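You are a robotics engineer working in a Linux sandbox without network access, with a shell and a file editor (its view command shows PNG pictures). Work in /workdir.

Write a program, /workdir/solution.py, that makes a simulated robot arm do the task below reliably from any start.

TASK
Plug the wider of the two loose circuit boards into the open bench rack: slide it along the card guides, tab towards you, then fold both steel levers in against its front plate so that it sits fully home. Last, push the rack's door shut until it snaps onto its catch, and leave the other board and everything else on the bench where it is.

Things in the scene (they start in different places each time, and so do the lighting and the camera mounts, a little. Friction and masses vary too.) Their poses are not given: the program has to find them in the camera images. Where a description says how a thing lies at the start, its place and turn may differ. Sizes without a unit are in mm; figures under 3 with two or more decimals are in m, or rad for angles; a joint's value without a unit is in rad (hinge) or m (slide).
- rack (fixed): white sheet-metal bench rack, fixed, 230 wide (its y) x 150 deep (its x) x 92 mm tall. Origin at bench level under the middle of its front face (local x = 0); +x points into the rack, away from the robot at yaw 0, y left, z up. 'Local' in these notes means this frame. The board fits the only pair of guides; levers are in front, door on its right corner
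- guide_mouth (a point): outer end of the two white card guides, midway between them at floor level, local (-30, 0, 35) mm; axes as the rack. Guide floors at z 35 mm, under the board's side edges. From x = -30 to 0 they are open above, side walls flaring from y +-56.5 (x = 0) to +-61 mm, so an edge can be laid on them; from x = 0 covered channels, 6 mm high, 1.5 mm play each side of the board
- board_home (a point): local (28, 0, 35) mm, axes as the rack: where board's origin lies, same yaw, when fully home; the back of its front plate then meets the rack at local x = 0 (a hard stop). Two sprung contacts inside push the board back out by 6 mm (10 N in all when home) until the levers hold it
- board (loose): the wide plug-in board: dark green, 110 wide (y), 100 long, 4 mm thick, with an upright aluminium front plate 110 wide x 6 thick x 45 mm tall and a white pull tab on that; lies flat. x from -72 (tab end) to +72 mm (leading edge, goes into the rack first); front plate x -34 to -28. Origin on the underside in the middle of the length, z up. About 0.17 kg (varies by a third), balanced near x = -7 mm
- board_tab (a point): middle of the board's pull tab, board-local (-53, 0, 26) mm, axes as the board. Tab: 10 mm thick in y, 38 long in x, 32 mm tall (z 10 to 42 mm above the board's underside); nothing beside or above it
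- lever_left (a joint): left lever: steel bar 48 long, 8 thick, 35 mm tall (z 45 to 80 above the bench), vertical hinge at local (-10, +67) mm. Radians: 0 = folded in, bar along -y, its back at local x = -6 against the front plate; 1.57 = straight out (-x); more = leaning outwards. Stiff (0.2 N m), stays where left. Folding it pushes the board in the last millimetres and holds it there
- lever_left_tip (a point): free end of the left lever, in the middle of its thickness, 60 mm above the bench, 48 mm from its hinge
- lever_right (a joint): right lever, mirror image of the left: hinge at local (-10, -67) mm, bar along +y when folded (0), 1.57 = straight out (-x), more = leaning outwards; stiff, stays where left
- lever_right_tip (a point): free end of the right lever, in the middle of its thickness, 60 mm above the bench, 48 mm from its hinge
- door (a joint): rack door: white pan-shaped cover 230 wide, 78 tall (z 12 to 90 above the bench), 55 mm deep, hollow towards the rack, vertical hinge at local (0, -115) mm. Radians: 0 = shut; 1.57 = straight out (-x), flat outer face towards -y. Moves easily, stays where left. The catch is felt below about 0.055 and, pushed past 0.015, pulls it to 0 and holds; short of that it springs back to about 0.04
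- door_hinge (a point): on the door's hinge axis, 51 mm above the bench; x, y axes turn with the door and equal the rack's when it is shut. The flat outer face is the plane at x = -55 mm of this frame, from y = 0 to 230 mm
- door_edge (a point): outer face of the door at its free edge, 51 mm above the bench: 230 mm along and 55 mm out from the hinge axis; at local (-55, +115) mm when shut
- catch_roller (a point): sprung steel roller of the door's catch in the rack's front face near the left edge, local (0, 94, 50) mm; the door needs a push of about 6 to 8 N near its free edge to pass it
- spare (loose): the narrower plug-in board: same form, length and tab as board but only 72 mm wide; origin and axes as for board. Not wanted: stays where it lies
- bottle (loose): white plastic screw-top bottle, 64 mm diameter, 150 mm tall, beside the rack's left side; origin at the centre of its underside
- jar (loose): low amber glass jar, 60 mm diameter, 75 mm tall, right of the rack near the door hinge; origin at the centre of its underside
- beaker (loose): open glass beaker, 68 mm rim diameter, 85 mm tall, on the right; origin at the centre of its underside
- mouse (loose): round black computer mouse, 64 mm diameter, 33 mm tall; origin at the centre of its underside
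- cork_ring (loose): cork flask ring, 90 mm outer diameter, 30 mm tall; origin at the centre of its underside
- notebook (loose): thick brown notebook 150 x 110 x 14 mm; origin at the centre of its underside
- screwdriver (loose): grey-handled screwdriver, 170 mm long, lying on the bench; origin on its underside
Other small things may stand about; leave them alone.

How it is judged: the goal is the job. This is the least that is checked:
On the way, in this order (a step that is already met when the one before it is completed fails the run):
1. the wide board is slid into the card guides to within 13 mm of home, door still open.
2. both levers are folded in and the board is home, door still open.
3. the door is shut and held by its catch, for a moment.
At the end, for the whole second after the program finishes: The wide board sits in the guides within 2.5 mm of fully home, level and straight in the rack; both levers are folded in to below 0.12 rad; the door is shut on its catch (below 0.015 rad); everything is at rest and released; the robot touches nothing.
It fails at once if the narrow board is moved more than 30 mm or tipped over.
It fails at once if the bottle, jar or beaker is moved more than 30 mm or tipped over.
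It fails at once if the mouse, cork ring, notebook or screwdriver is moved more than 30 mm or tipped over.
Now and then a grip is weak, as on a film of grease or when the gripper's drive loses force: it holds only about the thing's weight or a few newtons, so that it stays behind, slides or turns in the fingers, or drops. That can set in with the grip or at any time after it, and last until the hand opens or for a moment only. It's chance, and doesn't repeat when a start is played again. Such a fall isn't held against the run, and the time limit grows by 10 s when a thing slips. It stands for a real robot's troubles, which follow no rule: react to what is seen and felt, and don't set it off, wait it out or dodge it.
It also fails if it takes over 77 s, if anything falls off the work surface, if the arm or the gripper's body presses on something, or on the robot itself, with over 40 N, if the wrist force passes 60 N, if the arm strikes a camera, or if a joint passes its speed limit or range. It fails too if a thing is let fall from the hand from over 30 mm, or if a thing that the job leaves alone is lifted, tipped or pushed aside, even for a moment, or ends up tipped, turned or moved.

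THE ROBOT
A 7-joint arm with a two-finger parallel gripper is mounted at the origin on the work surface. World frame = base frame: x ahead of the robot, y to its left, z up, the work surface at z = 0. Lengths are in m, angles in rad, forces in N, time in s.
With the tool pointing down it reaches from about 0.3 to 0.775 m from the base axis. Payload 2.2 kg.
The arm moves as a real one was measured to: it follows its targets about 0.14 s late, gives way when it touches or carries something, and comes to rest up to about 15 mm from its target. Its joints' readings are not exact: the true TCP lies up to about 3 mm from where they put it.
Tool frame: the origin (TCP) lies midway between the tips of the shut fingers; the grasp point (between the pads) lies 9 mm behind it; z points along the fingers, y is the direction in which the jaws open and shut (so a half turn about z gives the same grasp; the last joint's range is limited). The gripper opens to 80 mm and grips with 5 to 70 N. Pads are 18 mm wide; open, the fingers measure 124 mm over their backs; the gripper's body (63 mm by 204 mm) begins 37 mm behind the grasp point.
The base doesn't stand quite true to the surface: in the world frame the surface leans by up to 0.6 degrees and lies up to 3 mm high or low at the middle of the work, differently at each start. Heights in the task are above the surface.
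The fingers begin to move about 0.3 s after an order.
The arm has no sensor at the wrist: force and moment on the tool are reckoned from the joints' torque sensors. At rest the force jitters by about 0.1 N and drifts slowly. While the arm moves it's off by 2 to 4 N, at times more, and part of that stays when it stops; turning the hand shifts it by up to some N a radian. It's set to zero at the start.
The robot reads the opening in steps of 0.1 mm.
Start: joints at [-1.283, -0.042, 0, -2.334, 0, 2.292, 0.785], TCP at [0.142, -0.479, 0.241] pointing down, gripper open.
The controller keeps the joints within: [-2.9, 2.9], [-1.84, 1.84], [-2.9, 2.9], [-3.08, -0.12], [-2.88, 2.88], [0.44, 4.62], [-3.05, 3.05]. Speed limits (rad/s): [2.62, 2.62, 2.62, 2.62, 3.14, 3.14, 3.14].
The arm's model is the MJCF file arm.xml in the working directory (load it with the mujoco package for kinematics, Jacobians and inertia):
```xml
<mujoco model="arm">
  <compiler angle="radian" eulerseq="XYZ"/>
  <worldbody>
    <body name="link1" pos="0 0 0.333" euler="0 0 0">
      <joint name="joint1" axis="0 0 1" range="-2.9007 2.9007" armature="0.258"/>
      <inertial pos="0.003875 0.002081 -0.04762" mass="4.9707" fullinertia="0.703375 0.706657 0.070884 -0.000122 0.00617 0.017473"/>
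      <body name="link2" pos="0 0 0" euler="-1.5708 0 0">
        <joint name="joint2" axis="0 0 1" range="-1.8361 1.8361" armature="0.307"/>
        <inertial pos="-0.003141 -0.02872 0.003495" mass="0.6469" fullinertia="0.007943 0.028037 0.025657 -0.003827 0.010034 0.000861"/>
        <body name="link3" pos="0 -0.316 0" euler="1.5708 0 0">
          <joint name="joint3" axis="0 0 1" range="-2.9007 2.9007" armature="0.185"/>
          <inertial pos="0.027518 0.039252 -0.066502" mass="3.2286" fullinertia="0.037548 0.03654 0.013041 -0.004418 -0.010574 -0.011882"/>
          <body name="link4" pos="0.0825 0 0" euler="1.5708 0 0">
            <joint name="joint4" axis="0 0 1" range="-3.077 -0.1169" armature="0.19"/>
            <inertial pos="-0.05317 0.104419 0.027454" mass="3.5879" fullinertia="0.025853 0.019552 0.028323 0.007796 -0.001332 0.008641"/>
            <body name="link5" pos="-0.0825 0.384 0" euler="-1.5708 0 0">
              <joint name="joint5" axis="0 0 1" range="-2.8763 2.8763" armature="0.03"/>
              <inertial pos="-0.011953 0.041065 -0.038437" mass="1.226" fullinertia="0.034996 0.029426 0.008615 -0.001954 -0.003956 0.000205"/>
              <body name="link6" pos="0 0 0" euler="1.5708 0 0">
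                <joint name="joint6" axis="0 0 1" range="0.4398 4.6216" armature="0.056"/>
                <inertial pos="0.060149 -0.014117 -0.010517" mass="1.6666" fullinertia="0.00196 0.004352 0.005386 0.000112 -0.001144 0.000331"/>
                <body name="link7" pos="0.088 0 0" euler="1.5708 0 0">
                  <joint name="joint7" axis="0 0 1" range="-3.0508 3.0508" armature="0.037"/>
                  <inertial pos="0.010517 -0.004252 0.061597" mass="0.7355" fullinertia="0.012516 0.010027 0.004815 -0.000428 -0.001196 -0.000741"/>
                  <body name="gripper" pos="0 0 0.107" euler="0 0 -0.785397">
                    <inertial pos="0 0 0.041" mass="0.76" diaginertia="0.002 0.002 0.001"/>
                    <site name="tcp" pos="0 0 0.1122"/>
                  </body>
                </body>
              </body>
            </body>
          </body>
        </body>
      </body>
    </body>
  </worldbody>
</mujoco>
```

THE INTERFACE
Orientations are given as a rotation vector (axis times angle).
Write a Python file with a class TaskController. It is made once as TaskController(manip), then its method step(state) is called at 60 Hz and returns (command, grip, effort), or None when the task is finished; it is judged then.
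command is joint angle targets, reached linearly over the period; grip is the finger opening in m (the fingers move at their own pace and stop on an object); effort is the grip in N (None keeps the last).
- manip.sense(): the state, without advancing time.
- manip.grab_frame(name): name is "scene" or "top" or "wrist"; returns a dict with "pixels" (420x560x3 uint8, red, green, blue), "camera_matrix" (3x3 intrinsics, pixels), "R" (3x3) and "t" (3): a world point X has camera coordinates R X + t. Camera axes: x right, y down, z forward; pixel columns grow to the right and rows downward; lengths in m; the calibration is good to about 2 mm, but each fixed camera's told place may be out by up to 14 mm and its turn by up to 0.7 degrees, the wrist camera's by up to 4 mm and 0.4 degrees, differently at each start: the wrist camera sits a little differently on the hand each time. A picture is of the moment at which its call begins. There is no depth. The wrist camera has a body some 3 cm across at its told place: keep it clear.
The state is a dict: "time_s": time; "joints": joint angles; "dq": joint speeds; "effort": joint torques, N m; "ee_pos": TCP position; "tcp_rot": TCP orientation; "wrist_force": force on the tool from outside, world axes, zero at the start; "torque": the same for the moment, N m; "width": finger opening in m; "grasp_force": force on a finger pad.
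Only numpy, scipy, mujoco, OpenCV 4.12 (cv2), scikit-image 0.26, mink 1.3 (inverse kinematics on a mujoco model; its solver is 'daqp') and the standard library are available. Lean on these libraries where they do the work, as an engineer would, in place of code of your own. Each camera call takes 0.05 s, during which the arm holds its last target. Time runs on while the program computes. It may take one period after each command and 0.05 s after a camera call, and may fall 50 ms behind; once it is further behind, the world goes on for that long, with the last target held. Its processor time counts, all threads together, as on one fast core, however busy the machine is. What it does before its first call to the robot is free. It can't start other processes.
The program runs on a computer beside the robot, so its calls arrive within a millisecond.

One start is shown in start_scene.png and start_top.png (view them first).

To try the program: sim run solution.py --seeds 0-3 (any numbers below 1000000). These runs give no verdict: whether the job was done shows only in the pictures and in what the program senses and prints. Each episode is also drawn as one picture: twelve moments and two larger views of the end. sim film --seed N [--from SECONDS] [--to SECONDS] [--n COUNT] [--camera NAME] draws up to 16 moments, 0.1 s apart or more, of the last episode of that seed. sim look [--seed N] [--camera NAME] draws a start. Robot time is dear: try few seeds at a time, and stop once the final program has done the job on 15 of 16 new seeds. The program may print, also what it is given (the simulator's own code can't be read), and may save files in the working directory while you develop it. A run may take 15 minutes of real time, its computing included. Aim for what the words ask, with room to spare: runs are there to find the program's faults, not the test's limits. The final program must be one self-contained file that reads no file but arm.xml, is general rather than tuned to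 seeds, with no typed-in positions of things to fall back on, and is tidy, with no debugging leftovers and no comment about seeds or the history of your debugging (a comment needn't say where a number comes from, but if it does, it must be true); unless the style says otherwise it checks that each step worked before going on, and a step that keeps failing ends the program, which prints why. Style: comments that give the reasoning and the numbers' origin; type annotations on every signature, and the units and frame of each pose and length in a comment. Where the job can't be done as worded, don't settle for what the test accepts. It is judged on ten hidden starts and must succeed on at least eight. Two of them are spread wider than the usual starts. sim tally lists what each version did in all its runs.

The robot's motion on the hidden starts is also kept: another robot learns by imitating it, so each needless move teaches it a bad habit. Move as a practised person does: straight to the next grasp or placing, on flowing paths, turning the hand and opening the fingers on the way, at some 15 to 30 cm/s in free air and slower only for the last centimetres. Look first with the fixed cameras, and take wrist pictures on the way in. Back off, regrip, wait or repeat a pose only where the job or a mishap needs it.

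```bash
cd /workdir; ls -la; sim --help; nproc; python -V
```

View /workdir/start_scene.png

View /workdir/start_top.png

```text
total 672
drwxr-xr-x  3 agent agent   4096 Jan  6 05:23 .
drwxr-xr-x 23 root  root    4096 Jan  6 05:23 ..
-rw-r--r--  1 agent agent   2534 Jan  1  1970 arm.xml
drwxr-xr-x  2 agent agent   4096 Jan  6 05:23 pics
-rw-r--r--  1 agent agent 352337 Jan  1  1970 start_scene.png
-rw-r--r--  1 agent agent 312601 Jan  1  1970 start_top.png
usage: sim [-h] {run,look,film,tally} ...

positional arguments:
  {run,look,film,tally}

options:
  -h, --help            show this help message and exit
4
Python 3.13.15
```

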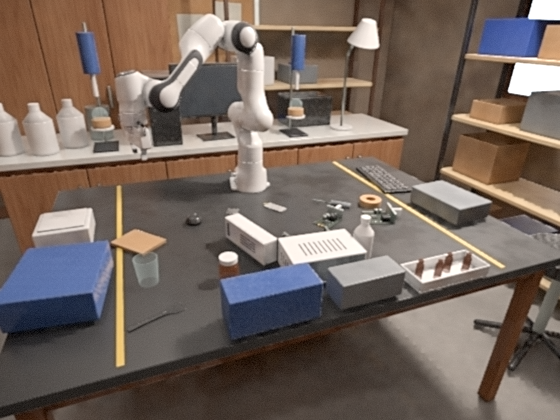

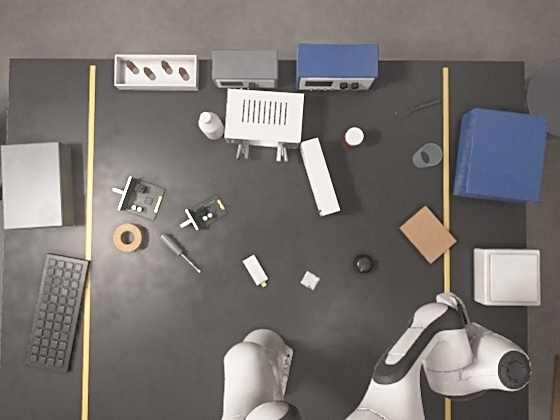

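```bash
cd /workdir; for c in run look film tally; do sim $c --help; done; ls pics; for s in 1 2 3 4 5 6; do sim look --seed $s --camera top; done; sim look --seed 1 --camera wrist; ls pics
```

```text
usage: sim run [-h] [--seeds SEEDS] [--film] program

positional arguments:
  program

options:
  -h, --help     show this help message and exit
  --seeds SEEDS
  --film
usage: sim look [-h] [--seed SEED] [--camera CAMERA]

options:
  -h, --help       show this help message and exit
  --seed SEED
  --camera CAMERA
usage: sim film [-h] [--seed SEED] [--from START] [--to STOP] [--n N]
                [--camera CAMERA]

options:
  -h, --help       show this help message and exit
  --seed SEED
  --from START
  --to STOP
  --n N
  --camera CAMERA
usage: sim tally [-h] [program]

positional arguments:
  program

options:
  -h, --help  show this help message and exit
picture: /workdir/pics/look_1.png
picture: /workdir/pics/look_2.png
picture: /workdir/pics/look_3.png
picture: /workdir/pics/look_4.png
picture: /workdir/pics/look_5.png
picture: /workdir/pics/look_6.png
picture: /workdir/pics/look_7.png
look_1.png
look_2.png
look_3.png
look_4.png
look_5.png
look_6.png
look_7.png
```

```bash
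cd /workdir; python -c "
import cv2,numpy as np
ims=[cv2.imread(f'pics/look_{i}.png') for i in range(1,8)]
print([i.shape for i in ims])
cv2.imwrite('m.png',np.vstack([np.hstack(ims[0:3]),np.hstack(ims[3:6])]))
"
```

View /workdir/m.png

View /workdir/pics/look_7.png

```text
[(420, 560, 3), (420, 560, 3), (420, 560, 3), (420, 560, 3), (420, 560, 3), (420, 560, 3), (420, 560, 3)]
```

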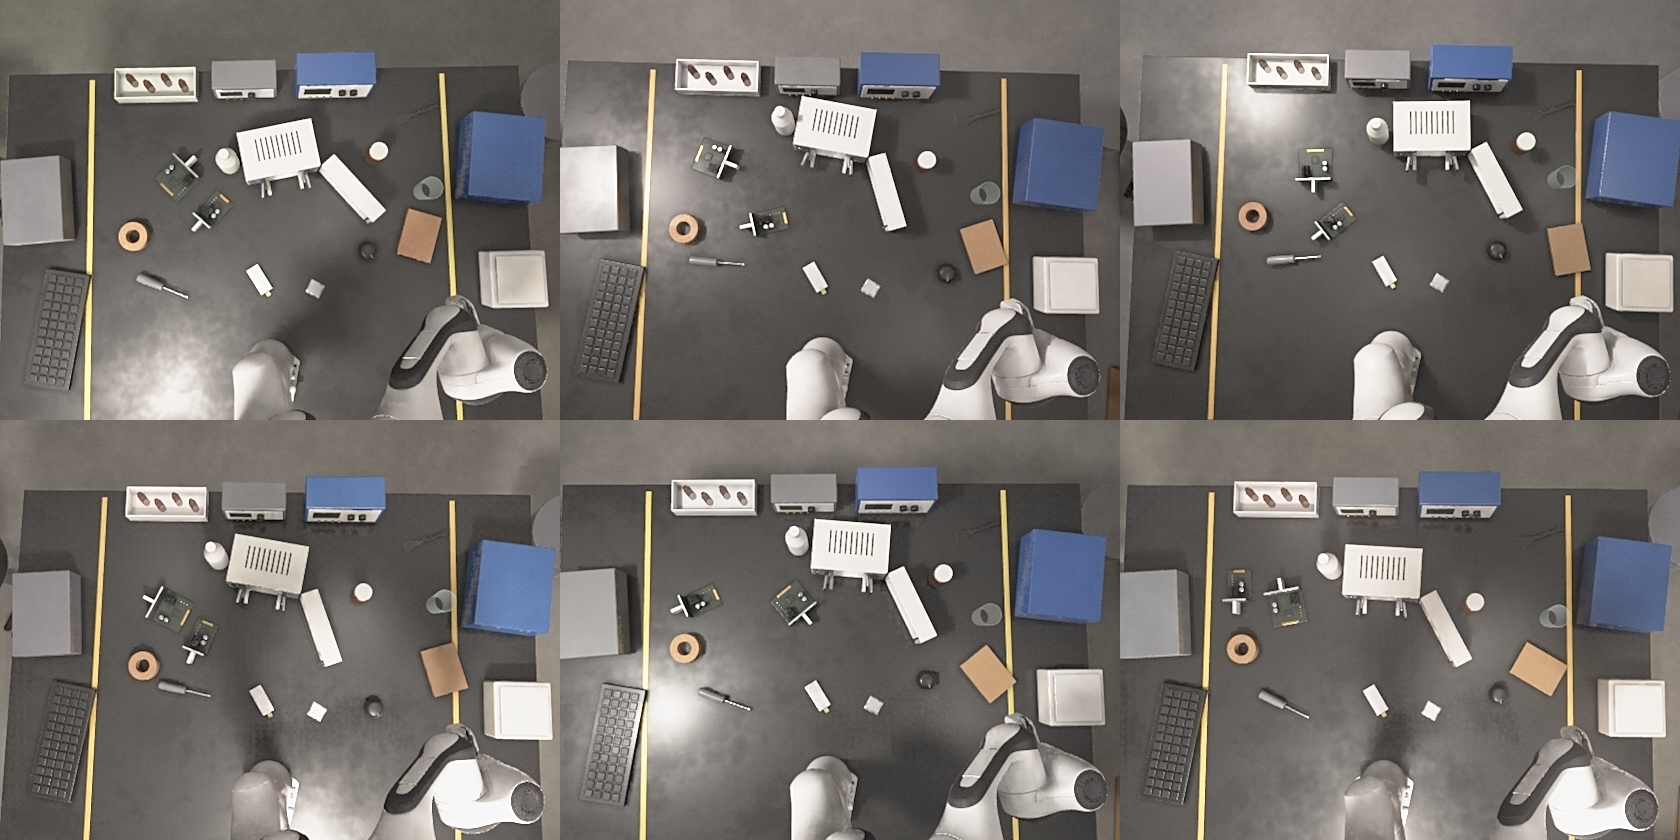

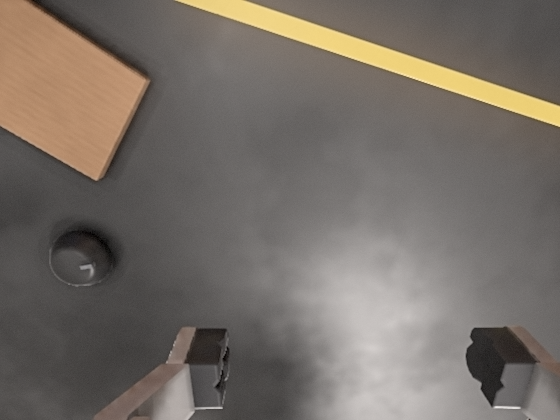

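```bash
cd /workdir; mkdir -p data; cat > ex0.py <<'E'
import numpy as np, pickle, time, os
from scipy.spatial.transform import Rotation as Ro
np.set_printoptions(precision=4,suppress=True)
class TaskController:
    def __init__(s,m):
        s.m=m
    def step(s,st):
        d={n:s.m.grab_frame(n) for n in('top','scene','wrist')}
        d['st']=st
        pickle.dump(d,open(f'data/s_{time.time():.3f}.pkl','wb'))
        R=Ro.from_rotvec(st['tcp_rot']).as_matrix()
        for n in('top','scene','wrist'):
            f=d[n];print(n,f['camera_matrix'].ravel(),-f['R'].T@f['t'],f['R'].ravel())
        print('cam in tool',R.T@(-f['R'].T@f['t']-st['ee_pos']),R.T@f['R'].T)
        print(st)
        return None
E
sim run ex0.py --seeds 1-3; ls data pics
```

```text
seed 1: ran (1.45 s)
  peaks (forces smoothed over 0.04 s; joint_speed as a share of its limit): {'wrist_N': 0.05, 'joint_speed': 0.0}
  printed:
    top [380.7303   0.     279.1534   0.     380.7303 213.935    0.       0.
       1.    ] [ 0.3797 -0.0289  1.2223] [-0.0199 -0.9998 -0.0067 -0.9979  0.0203 -0.0621  0.0622  0.0054 -0.998 ]
    scene [376.0476   0.     278.7756   0.     376.0476 216.6315   0.       0.
       1.    ] [ 1.6161 -0.5116  0.6448] [ 0.3821  0.9241  0.0086  0.397  -0.1557 -0.9045 -0.8345  0.349  -0.4264]
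    wrist [346.231    0.     282.9726   0.     346.231  213.0836   0.       0.
       1.    ] [ 0.187  -0.5511  0.3347] [-0.9589 -0.2838 -0.0002 -0.2632  0.889   0.3747 -0.1061  0.3593 -0.9272]
    cam in tool [ 0.0815 -0.0229 -0.0939] [[-0.0001 -0.9275 -0.3739]
     [ 1.      0.     -0.0002]
     [ 0.0002 -0.3739  0.9275]]
    {'time_s': 0.0, 'joints': array([-1.2831, -0.0409,  0.0001, -2.334 ,  0.    ,  2.2923,  0.7854]), 'dq': array([-0.0016, -0.0004,  0.0023,  0.0018,  0.0013,  0.0009,  0.0008]), 'effort': array([  0.2009, -26.8004,   0.21  ,  20.9342,   0.494 ,   2.3309,
            -0.0506]), 'ee_pos': array([ 0.1419, -0.4794,  0.2409]), 'tcp_rot': array([-2.5166,  1.8796,  0.0011]), 'wrist_force': array([0., 0., 0.]), 'torque': array([ 0.0054, -0.0125,  0.0037]), 'grasp_force': 0.0, 'width': 0.080478}
seed 2: ran (1.45 s)
  peaks (forces smoothed over 0.04 s; joint_speed as a share of its limit): {'wrist_N': 0.06, 'joint_speed': 0.0}
  printed:
    top [380.7303   0.     279.1534   0.     380.7303 213.935    0.       0.
       1.    ] [ 0.3859 -0.025   1.2354] [ 0.0133 -0.9998  0.0167 -0.9974 -0.0144 -0.0708  0.071  -0.0157 -0.9974]
    scene [376.0476   0.     278.7756   0.     376.0476 216.6315   0.       0.
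       1.    ] [ 1.62   -0.485   0.6765] [ 0.3616  0.9323 -0.0086  0.4151 -0.1692 -0.8939 -0.8348  0.3197 -0.4482]
    wrist [346.231    0.     282.9726   0.     346.231  213.0836   0.       0.
       1.    ] [ 0.187  -0.5512  0.3347] [-0.9589 -0.2838 -0.0002 -0.2632  0.889   0.3747 -0.1061  0.3593 -0.9272]
    cam in tool [ 0.0815 -0.0229 -0.0939] [[-0.0001 -0.9275 -0.3739]
     [ 1.      0.     -0.0002]
     [ 0.0002 -0.3739  0.9275]]
    {'time_s': 0.0, 'joints': array([-1.2831, -0.0409,  0.0001, -2.334 , -0.    ,  2.2923,  0.7854]), 'dq': array([ 0.0011,  0.0012,  0.001 , -0.001 ,  0.0008,  0.0007,  0.0001]), 'effort': array([ -0.1287, -26.726 ,  -0.1638,  20.9495,   0.4844,   2.3306,
            -0.077 ]), 'ee_pos': array([ 0.1419, -0.4794,  0.2409]), 'tcp_rot': array([-2.5167,  1.8796,  0.0011]), 'wrist_force': array([0., 0., 0.]), 'torque': array([ 0.0014,  0.0072, -0.0039]), 'grasp_force': 0.0, 'width': 0.080478}
seed 3: ran (1.45 s)
  peaks (forces smoothed over 0.04 s; joint_speed as a share of its limit): {'wrist_N': 0.05, 'joint_speed': 0.0}
  printed:
    top [380.7303   0.     279.1534   0.     380.7303 213.935    0.       0.
       1.    ] [ 0.3879 -0.0363  1.2323] [ 0.0238 -0.9997 -0.0074 -0.9987 -0.0234 -0.0456  0.0454  0.0085 -0.9989]
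    scene [376.0476   0.     278.7756   0.     376.0476 216.6315   0.       0.
       1.    ] [ 1.6162 -0.4959  0.6879] [ 0.3625  0.932  -0.0016  0.4303 -0.1688 -0.8868 -0.8267  0.3207 -0.4622]
    wrist [346.231    0.     282.9726   0.     346.231  213.0836   0.       0.
       1.    ] [ 0.187  -0.5511  0.3347] [-0.9589 -0.2838 -0.0002 -0.2632  0.889   0.3747 -0.1061  0.3593 -0.9272]
    cam in tool [ 0.0815 -0.0229 -0.0939] [[-0.0001 -0.9275 -0.3739]
     [ 1.      0.     -0.0002]
     [ 0.0002 -0.3739  0.9275]]
    {'time_s': 0.0, 'joints': array([-1.2831, -0.0409,  0.0002, -2.334 ,  0.    ,  2.2923,  0.7854]), 'dq': array([ 0.0002,  0.0009, -0.0004, -0.0013, -0.0001, -0.001 ,  0.    ]), 'effort': array([ -0.2792, -26.8554,  -0.3334,  20.86  ,   0.4835,   2.3345,
            -0.0441]), 'ee_pos': array([ 0.1419, -0.4794,  0.2409]), 'tcp_rot': array([-2.5167,  1.8795,  0.0011]), 'wrist_force': array([0., 0., 0.]), 'torque': array([-0.0036, -0.005 , -0.0077]), 'grasp_force': 0.0, 'width': 0.080478}
3 run
data:
s_1799213190.070.pkl
s_1799213190.073.pkl
s_1799213190.100.pkl

pics:
look_1.png
look_2.png
look_3.png
look_4.png
look_5.png
look_6.png
look_7.png
```

```bash
cd /workdir; cat > u.py <<'E'
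import numpy as np, pickle, glob, cv2
np.set_printoptions(precision=4,suppress=True,linewidth=160)
def bp(f,u,v,z):
    c=-f['R'].T@f['t']; d=f['R'].T@np.linalg.solve(f['camera_matrix'],[u,v,1.]); return c+d*(z-c[2])/d[2]
def pj(f,X):
    Y=(np.atleast_2d(X)@f['R'].T+f['t'])@f['camera_matrix'].T; return Y[:,:2]/Y[:,2:]
E
python -c "
from u import *
fs=sorted(glob.glob('data/s_*'))
o=[]
for p in fs:
    d=pickle.load(open(p,'rb'));f=d['top'];print(-f['R'].T@f['t'])
    o.append(cv2.resize(f['pixels'][80:260,130:410,::-1],None,fx=4,fy=4,interpolation=cv2.INTER_CUBIC))
cv2.imwrite('m.png',np.vstack(o))
"
```

View /workdir/m.png

```text
[ 0.3859 -0.025   1.2354]
[ 0.3879 -0.0363  1.2323]
[ 0.3797 -0.0289  1.2223]
```

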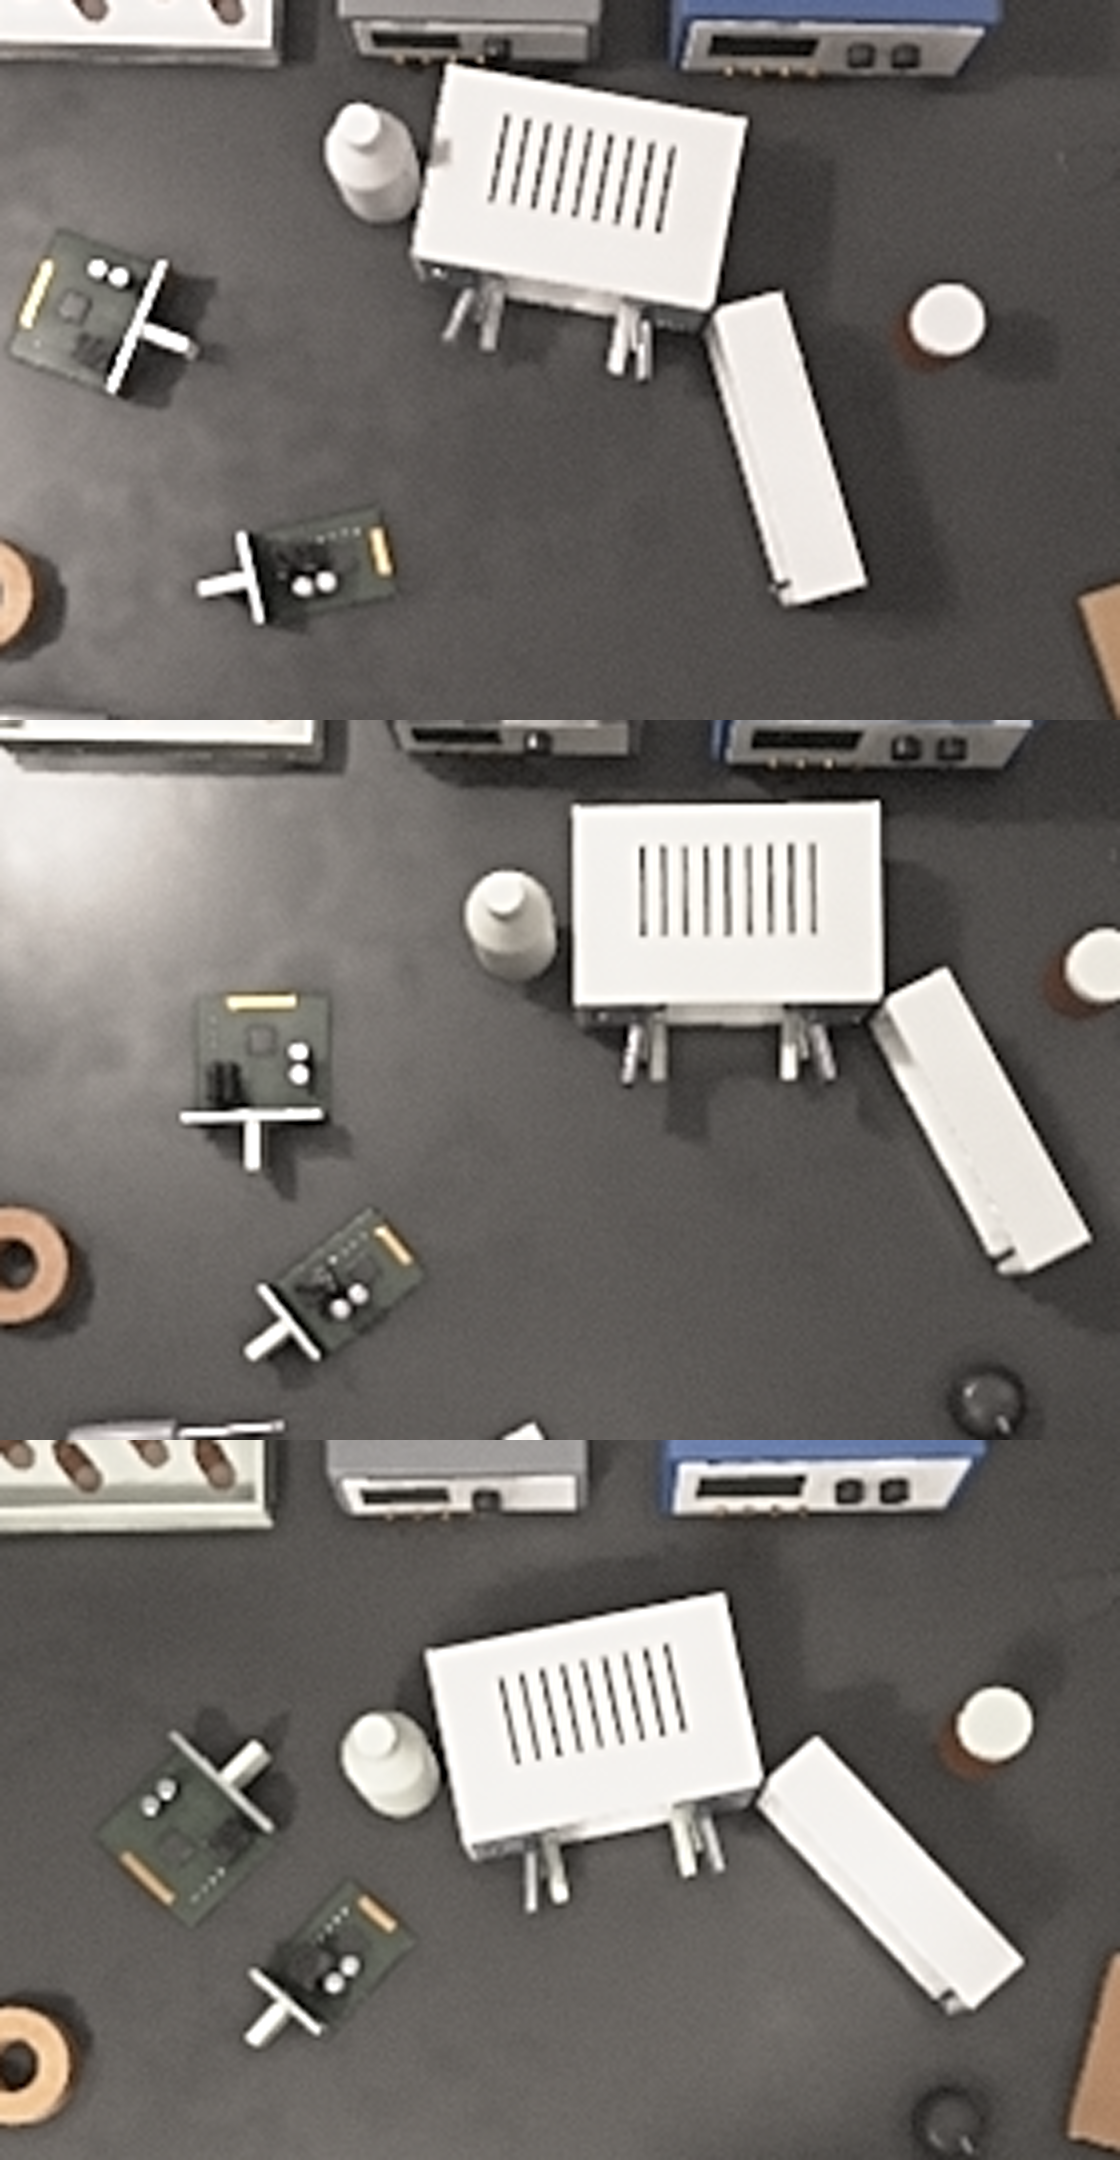

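```bash
cd /workdir; python -c "
from u import *
fs=sorted(glob.glob('data/s_*'))
f=pickle.load(open(fs[1],'rb'))['top']
P=lambda u,v,z:bp(f,130+(u-1.5)/4,80+(v-720-1.5)/4,z)
print(P(573,1003,.092),P(883,1003,.092),P(573,802,.092),P(880,802,.092),P(253,1145,.042),P(181,1116,.045),P(323,1114,.045),P(262,1001,.005),P(510,955,0.0),P(505,892,.15))
"
cat > ex1.py <<'E'
import numpy as np, pickle, time, os, mujoco
from scipy.spatial.transform import Rotation as Ro
np.set_printoptions(precision=4,suppress=True)
M=mujoco.MjModel.from_xml_path('arm.xml');D=mujoco.MjData(M)
def fk(q):
    D.qpos[:]=q;mujoco.mj_kinematics(M,D);mujoco.mj_comPos(M,D);return D.site_xpos[0].copy(),D.site_xmat[0].reshape(3,3).copy()
def ik(q,p,R):
    q=q.copy()
    for i in range(4):
        a,B=fk(q);J=np.zeros((6,7));mujoco.mj_jacSite(M,D,J[:3],J[3:],0)
        e=np.r_[p-a,Ro.from_matrix(R@B.T).as_rotvec()]
        J[:,2]=0
        q+=np.linalg.solve(J.T@J+1e-6*np.eye(7),J.T@e)
    return q
def down(y): return Ro.from_euler('z',y).as_matrix()@np.diag([1,-1,-1.])
class TaskController:
    def __init__(s,m):
        s.m=m;s.g=s.run();s.log=[];s.fr=[];s.grip=.08
    def step(s,st):
        s.st=st
        r=next(s.g,None)
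        if r is None:
            pickle.dump((s.log,s.fr),open('data/ex1.pkl','wb'));return None
        s.log.append((st,r.copy(),s.grip));return r,s.grip,40
    def mv(s,p,T,hold=.8,mid=False):
        p=np.array(p);a=s.p.copy();n=int(T*60)
        for i in range(1,n+1+int(hold*60)):
            u=min(1,i/n);u=u**3*(10-15*u+6*u*u);s.p=a+(p-a)*u
            s.q=ik(s.q,s.p[:3],down(s.p[3]))
            if mid and i==n//2: s.snap()
            yield s.q
        s.snap()
    def snap(s):
        f=s.m.grab_frame('wrist');f['st']=s.st;s.fr.append(f)
    def run(s):
        s.q=s.st['joints'].copy();s.p=np.r_[s.st['ee_pos'],-1.283]
        s.top=s.m.grab_frame('top')
        yield from s.mv([.42,-.2,.25,-.3],2,mid=True)
        yield from s.mv([.52,-.13,.2,0],1)
        yield from s.mv([.52,-.13,.13,0],1)
        s.grip=0.
        yield from s.mv([.55,-.05,.15,.4],1)
        s.grip=.04
        yield from s.mv([.52,.2,.2,0],1.5,mid=True)
        yield from s.mv([.52,.25,.13,0],1)
        yield from s.mv([.52,.25,.08,0],1)
        yield from s.mv([.52,.25,.13,1.5],1.5,mid=True)
        yield from s.mv([.55,.25,.13,3.],1.5)
E

```

```text
[ 0.6315 -0.0031  0.092 ] [ 0.6367 -0.2369  0.092 ] [0.7855 0.0007 0.092 ] [ 0.7905 -0.2322  0.092 ] [0.524  0.2473 0.042 ] [0.5452 0.3039 0.045 ] [0.5493 0.1924 0.045 ] [0.6461 0.2527 0.005 ] [0.6896 0.0521 0.    ] [0.6986 0.0462 0.15  ]
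```

```bash
cd /workdir; sim run ex1.py --seeds 3; python -c "
from u import *
log,fr=pickle.load(open('data/ex1.pkl','rb'))
o=[f['pixels'][:,:,::-1] for f in fr]
cv2.imwrite('m.png',np.vstack([np.hstack(o[i:i+3]) for i in range(0,12,3)]))
"
```

View /workdir/m.png

```text
seed 3: ran (20.65 s)
  peaks (forces smoothed over 0.04 s; joint_speed as a share of its limit): {'wrist_N': 1.41, 'joint_speed': 0.58}
seed 3 drawn, picture: /workdir/pics/film_4_3.png
1 run
```

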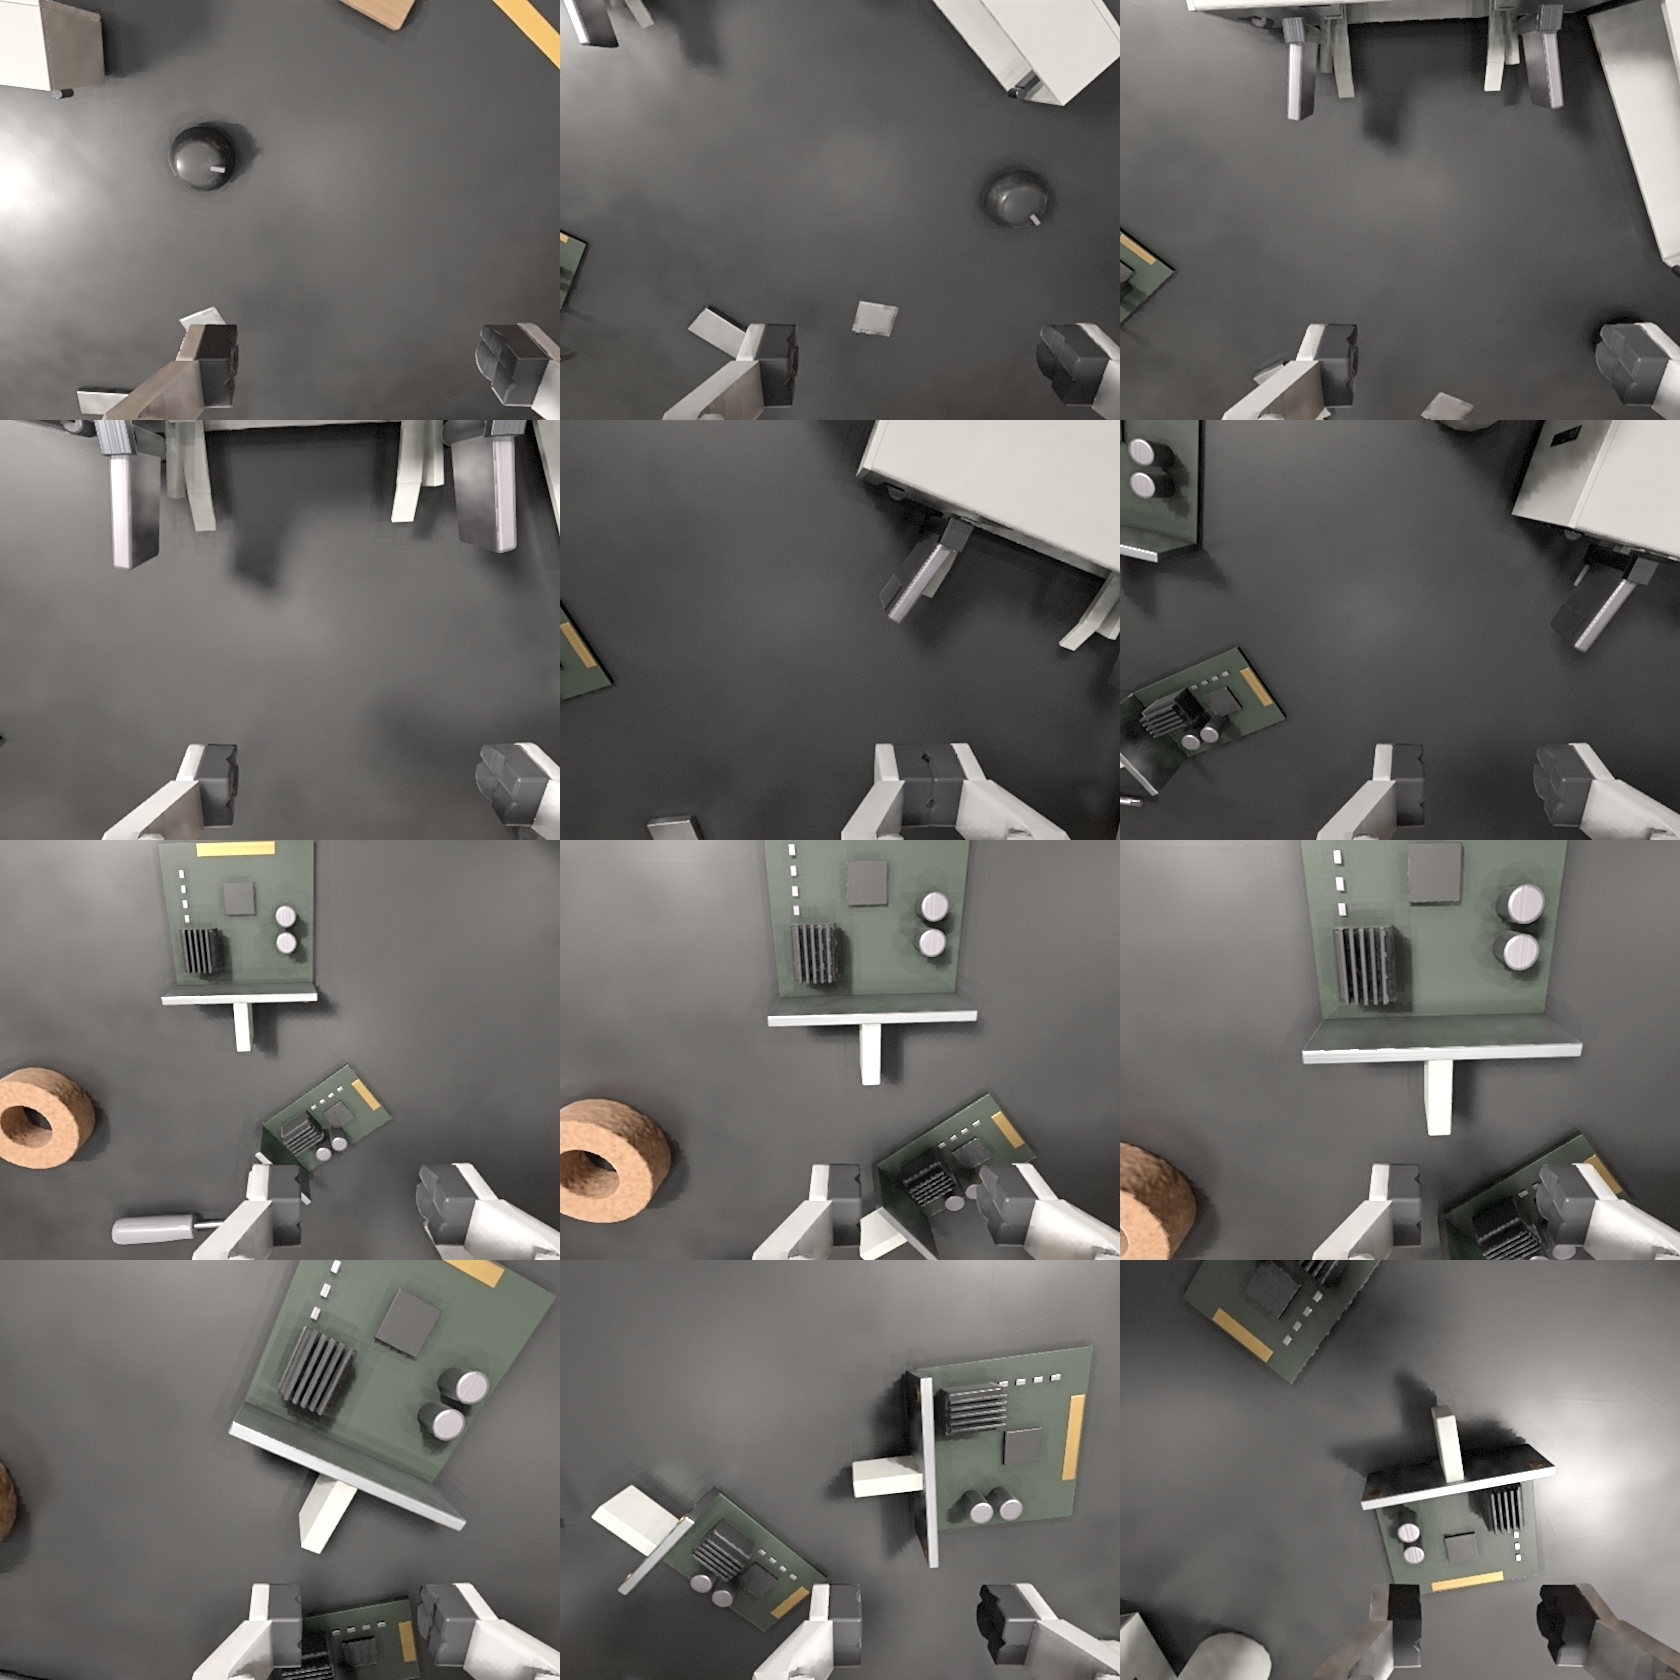

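```bash
cd /workdir; python -c "import matplotlib" ; python -c "
from u import *
import ex1
from scipy.spatial.transform import Rotation as Ro
log,fr=pickle.load(open('data/ex1.pkl','rb'))
for i in range(0,len(log),12):
    st,q,g=log[i];p,R=ex1.fk(q)
    print('%.2f'%st['time_s'],np.round((st['ee_pos']-p)*1e3,1),np.round((st['joints']-q)*1e3,1),np.round(st['wrist_force'],1),'%.4f'%st['width'])
for f in fr:
    st=f['st'];R=Ro.from_rotvec(st['tcp_rot']).as_matrix()
    print(R.T@(-f['R'].T@f['t']-st['ee_pos']),(R.T@f['R'].T)[:,2], st['ee_pos']-ex1.fk(st['joints'])[0])
"
```

View /workdir/pics/film_4_3.png

```text
0.00 [-0. -0. -0.] [ 0.   0.4  0.   0.7  0.  -1.2 -0.1] [0. 0. 0.] 0.0805
0.25 [-3.  -3.  -0.1] [-7.5  6.2  0.   7.4  0.  -2.   3. ] [-0.5  0.1  0.1] 0.0805
0.45 [-13.2 -15.   -2.1] [-36.1  34.1   1.2  35.4  -0.   -5.8  16.7] [-2.2 -1.  -1.5] 0.0801
0.65 [-23.  -31.9  -8. ] [-72.2  80.6   3.3  74.3  -0.  -10.3  28.2] [-1.4 -2.4 -1.8] 0.0800
0.85 [-28.9 -44.3 -10.5] [-106.4  102.4    6.5   89.7   -0.   -11.6   34. ] [-2.  -1.8 -3.4] 0.0800
1.10 [-17.8 -34.2  -7.8] [-88.9  71.2  11.1  58.3  -0.   -8.6  34.5] [ 0.7  0.5 -1.1] 0.0800
1.30 [-28.5 -39.9  -6.6] [-121.1   40.1   12.1   27.    -0.    -3.9   35.4] [-0.8 -0.  -2. ] 0.0800
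1.50 [-26.5 -32.5  -7. ] [-104.9   11.1   12.1   -4.9   -0.     1.1   36.3] [-2.1 -1.6 -0.9] 0.0800
1.70 [-20.4 -15.   -5.6] [-62.3 -16.9  12.1 -32.   -0.    5.6  39.8] [-1.5 -0.6 -1.5] 0.0800
1.90 [-12.5  -2.2  -1.4] [-27.8 -28.7  12.1 -35.3  -0.    8.1  32. ] [-1.6 -0.4 -2. ] 0.0800
2.10 [-5.8  3.5 -1.1] [-10.  -19.4  12.1 -25.1  -0.    8.5  21.2] [-1.8 -0.9 -3.3] 0.0800
2.30 [-4.3  3.3 -2.3] [ -9.2 -12.1  12.1 -20.1  -0.    8.5  15.4] [-3.  -0.5 -1.8] 0.0800
2.50 [-4.2  3.2 -2.4] [ -9.2 -11.3  12.1 -19.4  -0.    8.5  14.4] [-2.6 -1.  -2.4] 0.0800
2.70 [-4.1  3.2 -2.4] [ -9.2 -11.3  12.1 -19.3  -0.    8.5  14.3] [-3.1 -0.7 -2.5] 0.0800
2.90 [-4.1  3.2 -2.4] [ -9.2 -11.3  12.1 -19.3  -0.    8.5  14.3] [-2.6 -0.9 -2.2] 0.0800
3.15 [-11.1  -1.8   1.2] [-25.1 -29.4  12.1 -29.   -0.    0.1  17.4] [-2.6 -1.5 -1.6] 0.0800
3.35 [-30.8 -13.7  12.2] [-63.2 -85.8  12.1 -62.   -0.  -24.6  25.8] [-2.3 -1.1 -2.6] 0.0800
3.55 [-39.5 -16.6  18.6] [ -69.  -121.3   12.1  -94.1    0.   -23.9   40.1] [-3.8  0.9 -1.4] 0.0800
3.75 [-28.7  -7.3  11.6] [-40.3 -88.3  12.1 -80.6   0.   -8.2  41. ] [-1.2  1.1 -2. ] 0.0800
3.95 [-10.3   3.3  -1.5] [-11.1 -21.5  12.1 -31.4   0.    0.6  26.4] [-0.9  1.9 -2.1] 0.0800
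4.15 [-4.3  3.2 -4.8] [ -7.8   0.3  11.5 -11.5   0.    0.7  16.9] [-2.5 -1.5 -1.5] 0.0800
4.35 [-3.4  2.8 -3.9] [-7.9  0.3 11.2 -9.3  0.   0.7 14.8] [-3.2 -0.8 -1.5] 0.0800
4.55 [-3.4  2.8 -3.9] [-7.8  0.3 11.2 -9.2  0.   0.7 14.6] [-3.3 -1.1 -0.9] 0.0800
4.75 [-3.4  2.8 -3.9] [-7.8  0.3 11.2 -9.2  0.   0.7 14.6] [-3.2 -1.  -0.9] 0.0800
5.00 [-3.4  2.8  1.1] [ -7.9  -8.4  11.2  -5.9   0.  -11.3  14.6] [-3.6 -0.7 -1.2] 0.0800
5.20 [-2.6  2.6 17.5] [ -7.8 -37.   11.2   5.    0.1 -49.9  14.5] [-2.3  0.2 -1.5] 0.0800
5.40 [-1.3  2.4 24.3] [ -7.8 -49.9  11.2   8.    0.1 -63.9  14.5] [-1.4 -1.  -0.9] 0.0800
5.60 [-1.3  2.5 13.5] [ -7.8 -29.3  11.2   4.2   0.1 -43.2  14.5] [-0.9 -1.5 -2.9] 0.0800
5.80 [-1.2  2.5 -0.8] [ -7.8   2.1  11.1   4.5   0.1 -16.1  14.3] [-0.3 -1.6 -2.2] 0.0800
6.00 [-1.2  2.4 -3.2] [ -7.8   7.3  11.    4.5   0.1 -11.   14.3] [-1.5 -0.6 -2.8] 0.0800
6.20 [-1.1  2.4 -3.2] [ -7.8   7.3  11.    4.5   0.1 -10.5  14.3] [-1.2  0.1 -2.3] 0.0800
6.40 [-1.1  2.4 -3.1] [ -7.8   7.3  11.    4.5   0.1 -10.5  14.3] [-1.1  0.1 -2.4] 0.0800
6.60 [-1.1  2.4 -3.1] [ -7.9   7.3  11.    4.5   0.1 -10.5  14.3] [-1.3  0.3 -2.2] 0.0800
6.85 [-3.2 -3.3 -4.6] [-19.1   8.7  11.    1.7   0.1  -6.3  28. ] [-2.3 -0.1 -2.5] 0.0800
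7.05 [ -9.5 -19.   -9.7] [-50.1  12.4  11.  -10.7   0.1  10.7  58.2] [-1.5 -2.5 -2.2] 0.0738
7.25 [ -9.8 -23.8 -12.9] [-57.8  13.   11.  -23.1   0.1  34.8  77.3] [-2.8 -2.3 -0.6] 0.0544
7.45 [ -5.5 -12.3 -11. ] [-34.9  10.8  11.  -21.7   0.1  37.6  63.8] [-3.2 -0.2 -1.8] 0.0344
7.65 [-0.7  1.1 -7.2] [ -9.7  10.2  11.  -10.    0.1  26.7  31.3] [-0.3 -0.5 -1.2] 0.0144
7.85 [ 0.   2.1 -6.4] [-7.2 10.2 10.4 -7.5  0.1 24.  17. ] [-1.7 -1.  -2.1] 0.0005
8.05 [-0.   1.9 -6.4] [-7.2 10.2 10.  -7.5  0.1 23.8 14.4] [-1.4 -1.  -2.1] 0.0004
8.25 [-0.   1.9 -6.4] [-7.2 10.2 10.  -7.5  0.1 23.8 14.1] [-1.5 -1.1 -2.4] 0.0004
8.45 [-0.   1.9 -6.4] [-7.2 10.2 10.  -7.5  0.1 23.8 14. ] [-1.6 -1.2 -2.4] 0.0004
8.70 [ 0.7 -4.1 -7.6] [-17.9  15.5  10.   -3.3   0.1  24.8  -6.3] [-1.7 -1.1 -2.3] 0.0004
8.90 [  4.1 -26.2 -13.3] [-57.8  37.9  10.   12.6   0.1  29.7 -88.9] [-2.7 -1.8 -2.4] 0.0066
9.10 [ 10.7 -44.5 -19.4] [ -92.6   61.2   10.    27.7    0.1   34.9 -155.5] [-0.7 -2.9 -1.7] 0.0261
9.35 [ 13.5 -33.6 -17. ] [ -75.1   52.4   10.    21.6    0.1   32.4 -143.3] [-2.1 -0.3 -2.3] 0.0399
9.55 [ 10.9 -38.6 -17.3] [ -83.7   33.4   10.    -6.9    0.    42.7 -157.3] [-1.5 -2.  -2.7] 0.0400
9.75 [  4.3 -23.8 -14.5] [ -53.7   14.8   10.   -24.3    0.    42.3 -106.8] [-1.4 -0.7 -2.2] 0.0400
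9.95 [ 0.3 -4.6 -9.6] [-18.3  10.7  10.  -15.1   0.1  30.4 -44.9] [-0.5  0.4 -0. ] 0.0400
10.15 [-0.   0.6 -7.3] [ -9.   10.6   9.7  -8.3   0.   23.8 -20.9] [-1.5 -1.1 -1.9] 0.0400
10.35 [ 0.3 -0.5 -7.3] [ -9.   10.6   7.8  -8.2   0.1  23.3 -19.8] [-2.  -2.  -2.7] 0.0400
10.55 [ 0.3 -0.5 -7.3] [ -9.   10.6   7.7  -8.2   0.1  23.3 -19.5] [-2.4 -1.4 -3. ] 0.0400
10.75 [ 0.3 -0.5 -7.3] [ -9.   10.6   7.7  -8.2   0.   23.3 -19.4] [-2.3 -1.5 -3.1] 0.0400
11.00 [ 0.3 -1.2 -6.4] [-10.1   8.5   7.7  -8.5   0.   21.4 -20.5] [-2.2 -1.4 -2.9] 0.0400
11.20 [ 0.2 -9.6  5.7] [-24.1 -20.    7.7 -12.7   0.1  -3.  -33. ] [-1.8 -1.4 -2.5] 0.0400
11.40 [ -3.2 -20.   22. ] [-38.6 -64.6   7.7 -26.    0.1 -42.4 -45.5] [-2.2 -1.6 -1.9] 0.0400
11.60 [ -7.1 -18.9  20.6] [-33.3 -71.5   7.7 -42.4   0.1 -35.4 -40.9] [-2.  -0.5 -1.3] 0.0400
11.80 [ -8.2 -10.1   5.4] [-18.  -34.6   7.7 -34.3   0.1 -11.5 -27.1] [-1.4 -0.6 -3.1] 0.0400
12.00 [-6.1 -5.  -3.8] [-11.4  -5.7   7.7 -17.8   0.1  -2.  -20.9] [-1.3 -0.5 -2.4] 0.0400
12.20 [-4.2 -4.1 -2.7] [-11.4  -4.3   7.7 -12.8   0.1  -2.  -20.9] [-1.6 -0.2 -2.5] 0.0400
12.40 [-3.9 -4.  -2.4] [-11.4  -4.3   7.7 -12.    0.1  -2.  -20.9] [-1.3 -1.3 -2.2] 0.0400
12.60 [-3.9 -4.  -2.4] [-11.4  -4.3   7.7 -12.    0.1  -2.  -20.9] [-1.4 -0.9 -2.3] 0.0400
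12.85 [-3.9 -4.  -1.7] [-11.4  -5.6   7.7 -11.9   0.1  -3.4 -20.9] [-1.6 -1.1 -2.6] 0.0400
13.05 [-4.  -4.   6.7] [-11.4 -22.3   7.7 -11.2   0.1 -21.2 -20.9] [-1.9 -0.3 -2.5] 0.0400
13.25 [-3.7 -3.8 16.9] [-11.4 -43.1   7.7 -11.4   0.1 -41.  -20.9] [-2.1 -1.5 -1.5] 0.0400
13.45 [-3.9 -3.9 15. ] [-11.4 -40.4   7.7 -13.8   0.1 -36.7 -20.9] [-2.8 -0.8 -1.2] 0.0400
13.65 [-5.1 -4.4  3.8] [-11.4 -18.8   7.7 -15.4   0.1 -16.1 -20.9] [-0.4  0.3 -1.2] 0.0400
13.85 [-5.7 -4.6 -2.2] [-11.4  -6.5   7.7 -15.2   0.1  -5.3 -20.9] [-2.  -1.  -0.8] 0.0400
14.05 [-4.7 -4.2 -1.4] [-11.4  -6.4   7.7 -13.    0.1  -5.3 -20.9] [-2.2  0.1 -0.9] 0.0400
14.25 [-4.4 -4.  -1.2] [-11.4  -6.4   7.7 -12.4   0.1  -5.3 -20.9] [-2.2  0.7 -1.5] 0.0400
14.45 [-4.4 -4.  -1.2] [-11.4  -6.4   7.7 -12.4   0.1  -5.3 -20.9] [-2.3  0.5 -1.6] 0.0400
14.70 [-4.4 -4.  -1.4] [-11.4  -6.    7.7 -12.4   0.1  -4.9 -14.7] [-2.5  0.7 -1.5] 0.0400
14.90 [-4.2 -4.  -4.4] [-11.4   0.9   7.7 -11.2   0.1   1.2  72.1] [-3.4  0.1 -2.4] 0.0400
15.10 [ -2.6  -3.2 -11.1] [-11.4  18.1   7.7  -5.9   0.1  16.8 189.2] [-1.3 -1.9 -1.7] 0.0400
15.30 [  0.7  -1.6 -18.9] [-11.4  40.    7.7   2.    0.1  39.  273.1] [-2.4 -1.2 -3.4] 0.0400
15.55 [  2.4  -0.9 -19.2] [-11.4  42.7   7.7   4.5   0.1  42.5 269.7] [-2.2 -1.8 -2.8] 0.0400
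15.75 [  2.8  -0.7 -16.8] [-11.4  37.8   7.7   4.1   0.1  38.7 228.2] [-0.6 -0.8 -2.6] 0.0400
15.95 [  3.1  -0.6 -11.9] [-11.4  27.6   7.7   3.6   0.1  30.1 125.4] [-1.2 -2.2 -1.3] 0.0400
16.15 [ 3.1 -0.6 -8.6] [-11.4  20.9   7.7   3.5   0.1  24.   36.7] [-3.  -2.6 -1.7] 0.0400
16.35 [ 3.1 -0.6 -8.4] [-11.4  20.5   7.7   3.5   0.1  23.2  13.7] [-2.  -2.2 -1.2] 0.0400
16.55 [ 3.  -0.6 -8.4] [-11.4  20.5   7.7   3.5   0.1  23.1  10.5] [-2.6 -2.4 -1.3] 0.0400
16.75 [ 3.  -0.6 -8.4] [-11.4  20.5   7.7   3.5   0.1  23.1  10. ] [-2.8 -2.4 -1.5] 0.0400
16.95 [ 3.  -0.6 -8.4] [-11.4  20.5   7.7   3.5   0.1  23.1  10. ] [-3.1 -2.2 -1.5] 0.0400
17.20 [ 2.3 -0.6 -8.4] [-10.9  19.    7.7   1.    0.1  24.   41.3] [-2.  -1.  -1.2] 0.0400
17.40 [-1.  -0.6 -8.4] [ -8.4  11.8   7.7 -10.5   0.1  28.5 139.1] [-3.5 -1.3 -1.6] 0.0400
17.60 [-5.7 -0.1 -6.9] [ -4.   -1.2   7.5 -26.8   0.1  32.6 244.4] [-1.9 -3.3 -1.8] 0.0400
17.80 [-9.1 -0.3 -3. ] [  1.3 -17.1   4.4 -40.7   0.1  32.5 298.5] [-1.4 -2.4 -0.6] 0.0400
18.00 [-10.2  -1.1   0.5] [  4.4 -28.1   1.  -47.6   0.1  30.3 275.8] [-1.7 -2.7 -2.3] 0.0400
18.20 [-8.5 -1.4  0.6] [  3.  -25.1   0.8 -42.5   0.1  28.4 186.9] [-0.3 -3.4 -2.1] 0.0400
18.40 [-5.8 -1.  -0.6] [  1.6 -16.3   0.8 -31.9   0.1  25.8  78.2] [-0.8 -4.1 -3.2] 0.0400
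18.60 [-4.4 -0.5 -1.2] [  1.5 -11.6   0.8 -25.7   0.1  23.9  24. ] [-0.5 -2.2 -2. ] 0.0400
18.80 [-4.2 -0.4 -1.1] [  1.5 -11.3   0.8 -24.9   0.1  23.5  15.3] [-0.6 -1.2 -2.5] 0.0400
19.00 [-4.2 -0.4 -1.1] [  1.5 -11.3   0.8 -24.9   0.1  23.5  14.1] [-0.4 -1.4 -2.3] 0.0400
19.20 [-4.2 -0.4 -1.1] [  1.5 -11.3   0.8 -24.9   0.1  23.4  13.9] [-0.4 -1.4 -2.5] 0.0400
[ 0.0815 -0.0229 -0.0939] [-0.3739 -0.0002  0.9275] [-0. -0.  0.]
[ 0.0815 -0.0229 -0.0939] [-0.3739 -0.0002  0.9275] [-0. -0.  0.]
[ 0.0815 -0.0229 -0.0939] [-0.3739 -0.0002  0.9275] [-0. -0. -0.]
[ 0.0815 -0.0229 -0.0939] [-0.3739 -0.0002  0.9275] [-0. -0. -0.]
[ 0.0815 -0.0229 -0.0939] [-0.3739 -0.0002  0.9275] [-0. -0. -0.]
[ 0.0815 -0.0229 -0.0939] [-0.3739 -0.0002  0.9275] [ 0. -0. -0.]
[ 0.0815 -0.0229 -0.0939] [-0.3739 -0.0002  0.9275] [ 0. -0. -0.]
[ 0.0815 -0.0229 -0.0939] [-0.3739 -0.0002  0.9275] [ 0. -0. -0.]
[ 0.0815 -0.0229 -0.0939] [-0.3739 -0.0002  0.9275] [ 0. -0. -0.]
[ 0.0815 -0.0229 -0.0939] [-0.3739 -0.0002  0.9275] [ 0. -0. -0.]
[ 0.0815 -0.0229 -0.0939] [-0.3739 -0.0002  0.9275] [ 0. -0. -0.]
[ 0.0815 -0.0229 -0.0939] [-0.3739 -0.0002  0.9275] [ 0. -0. -0.]
Traceback (most recent call last):
  File "<string>", line 1, in <module>
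    import matplotlib
ModuleNotFoundError: No module named 'matplotlib'
```

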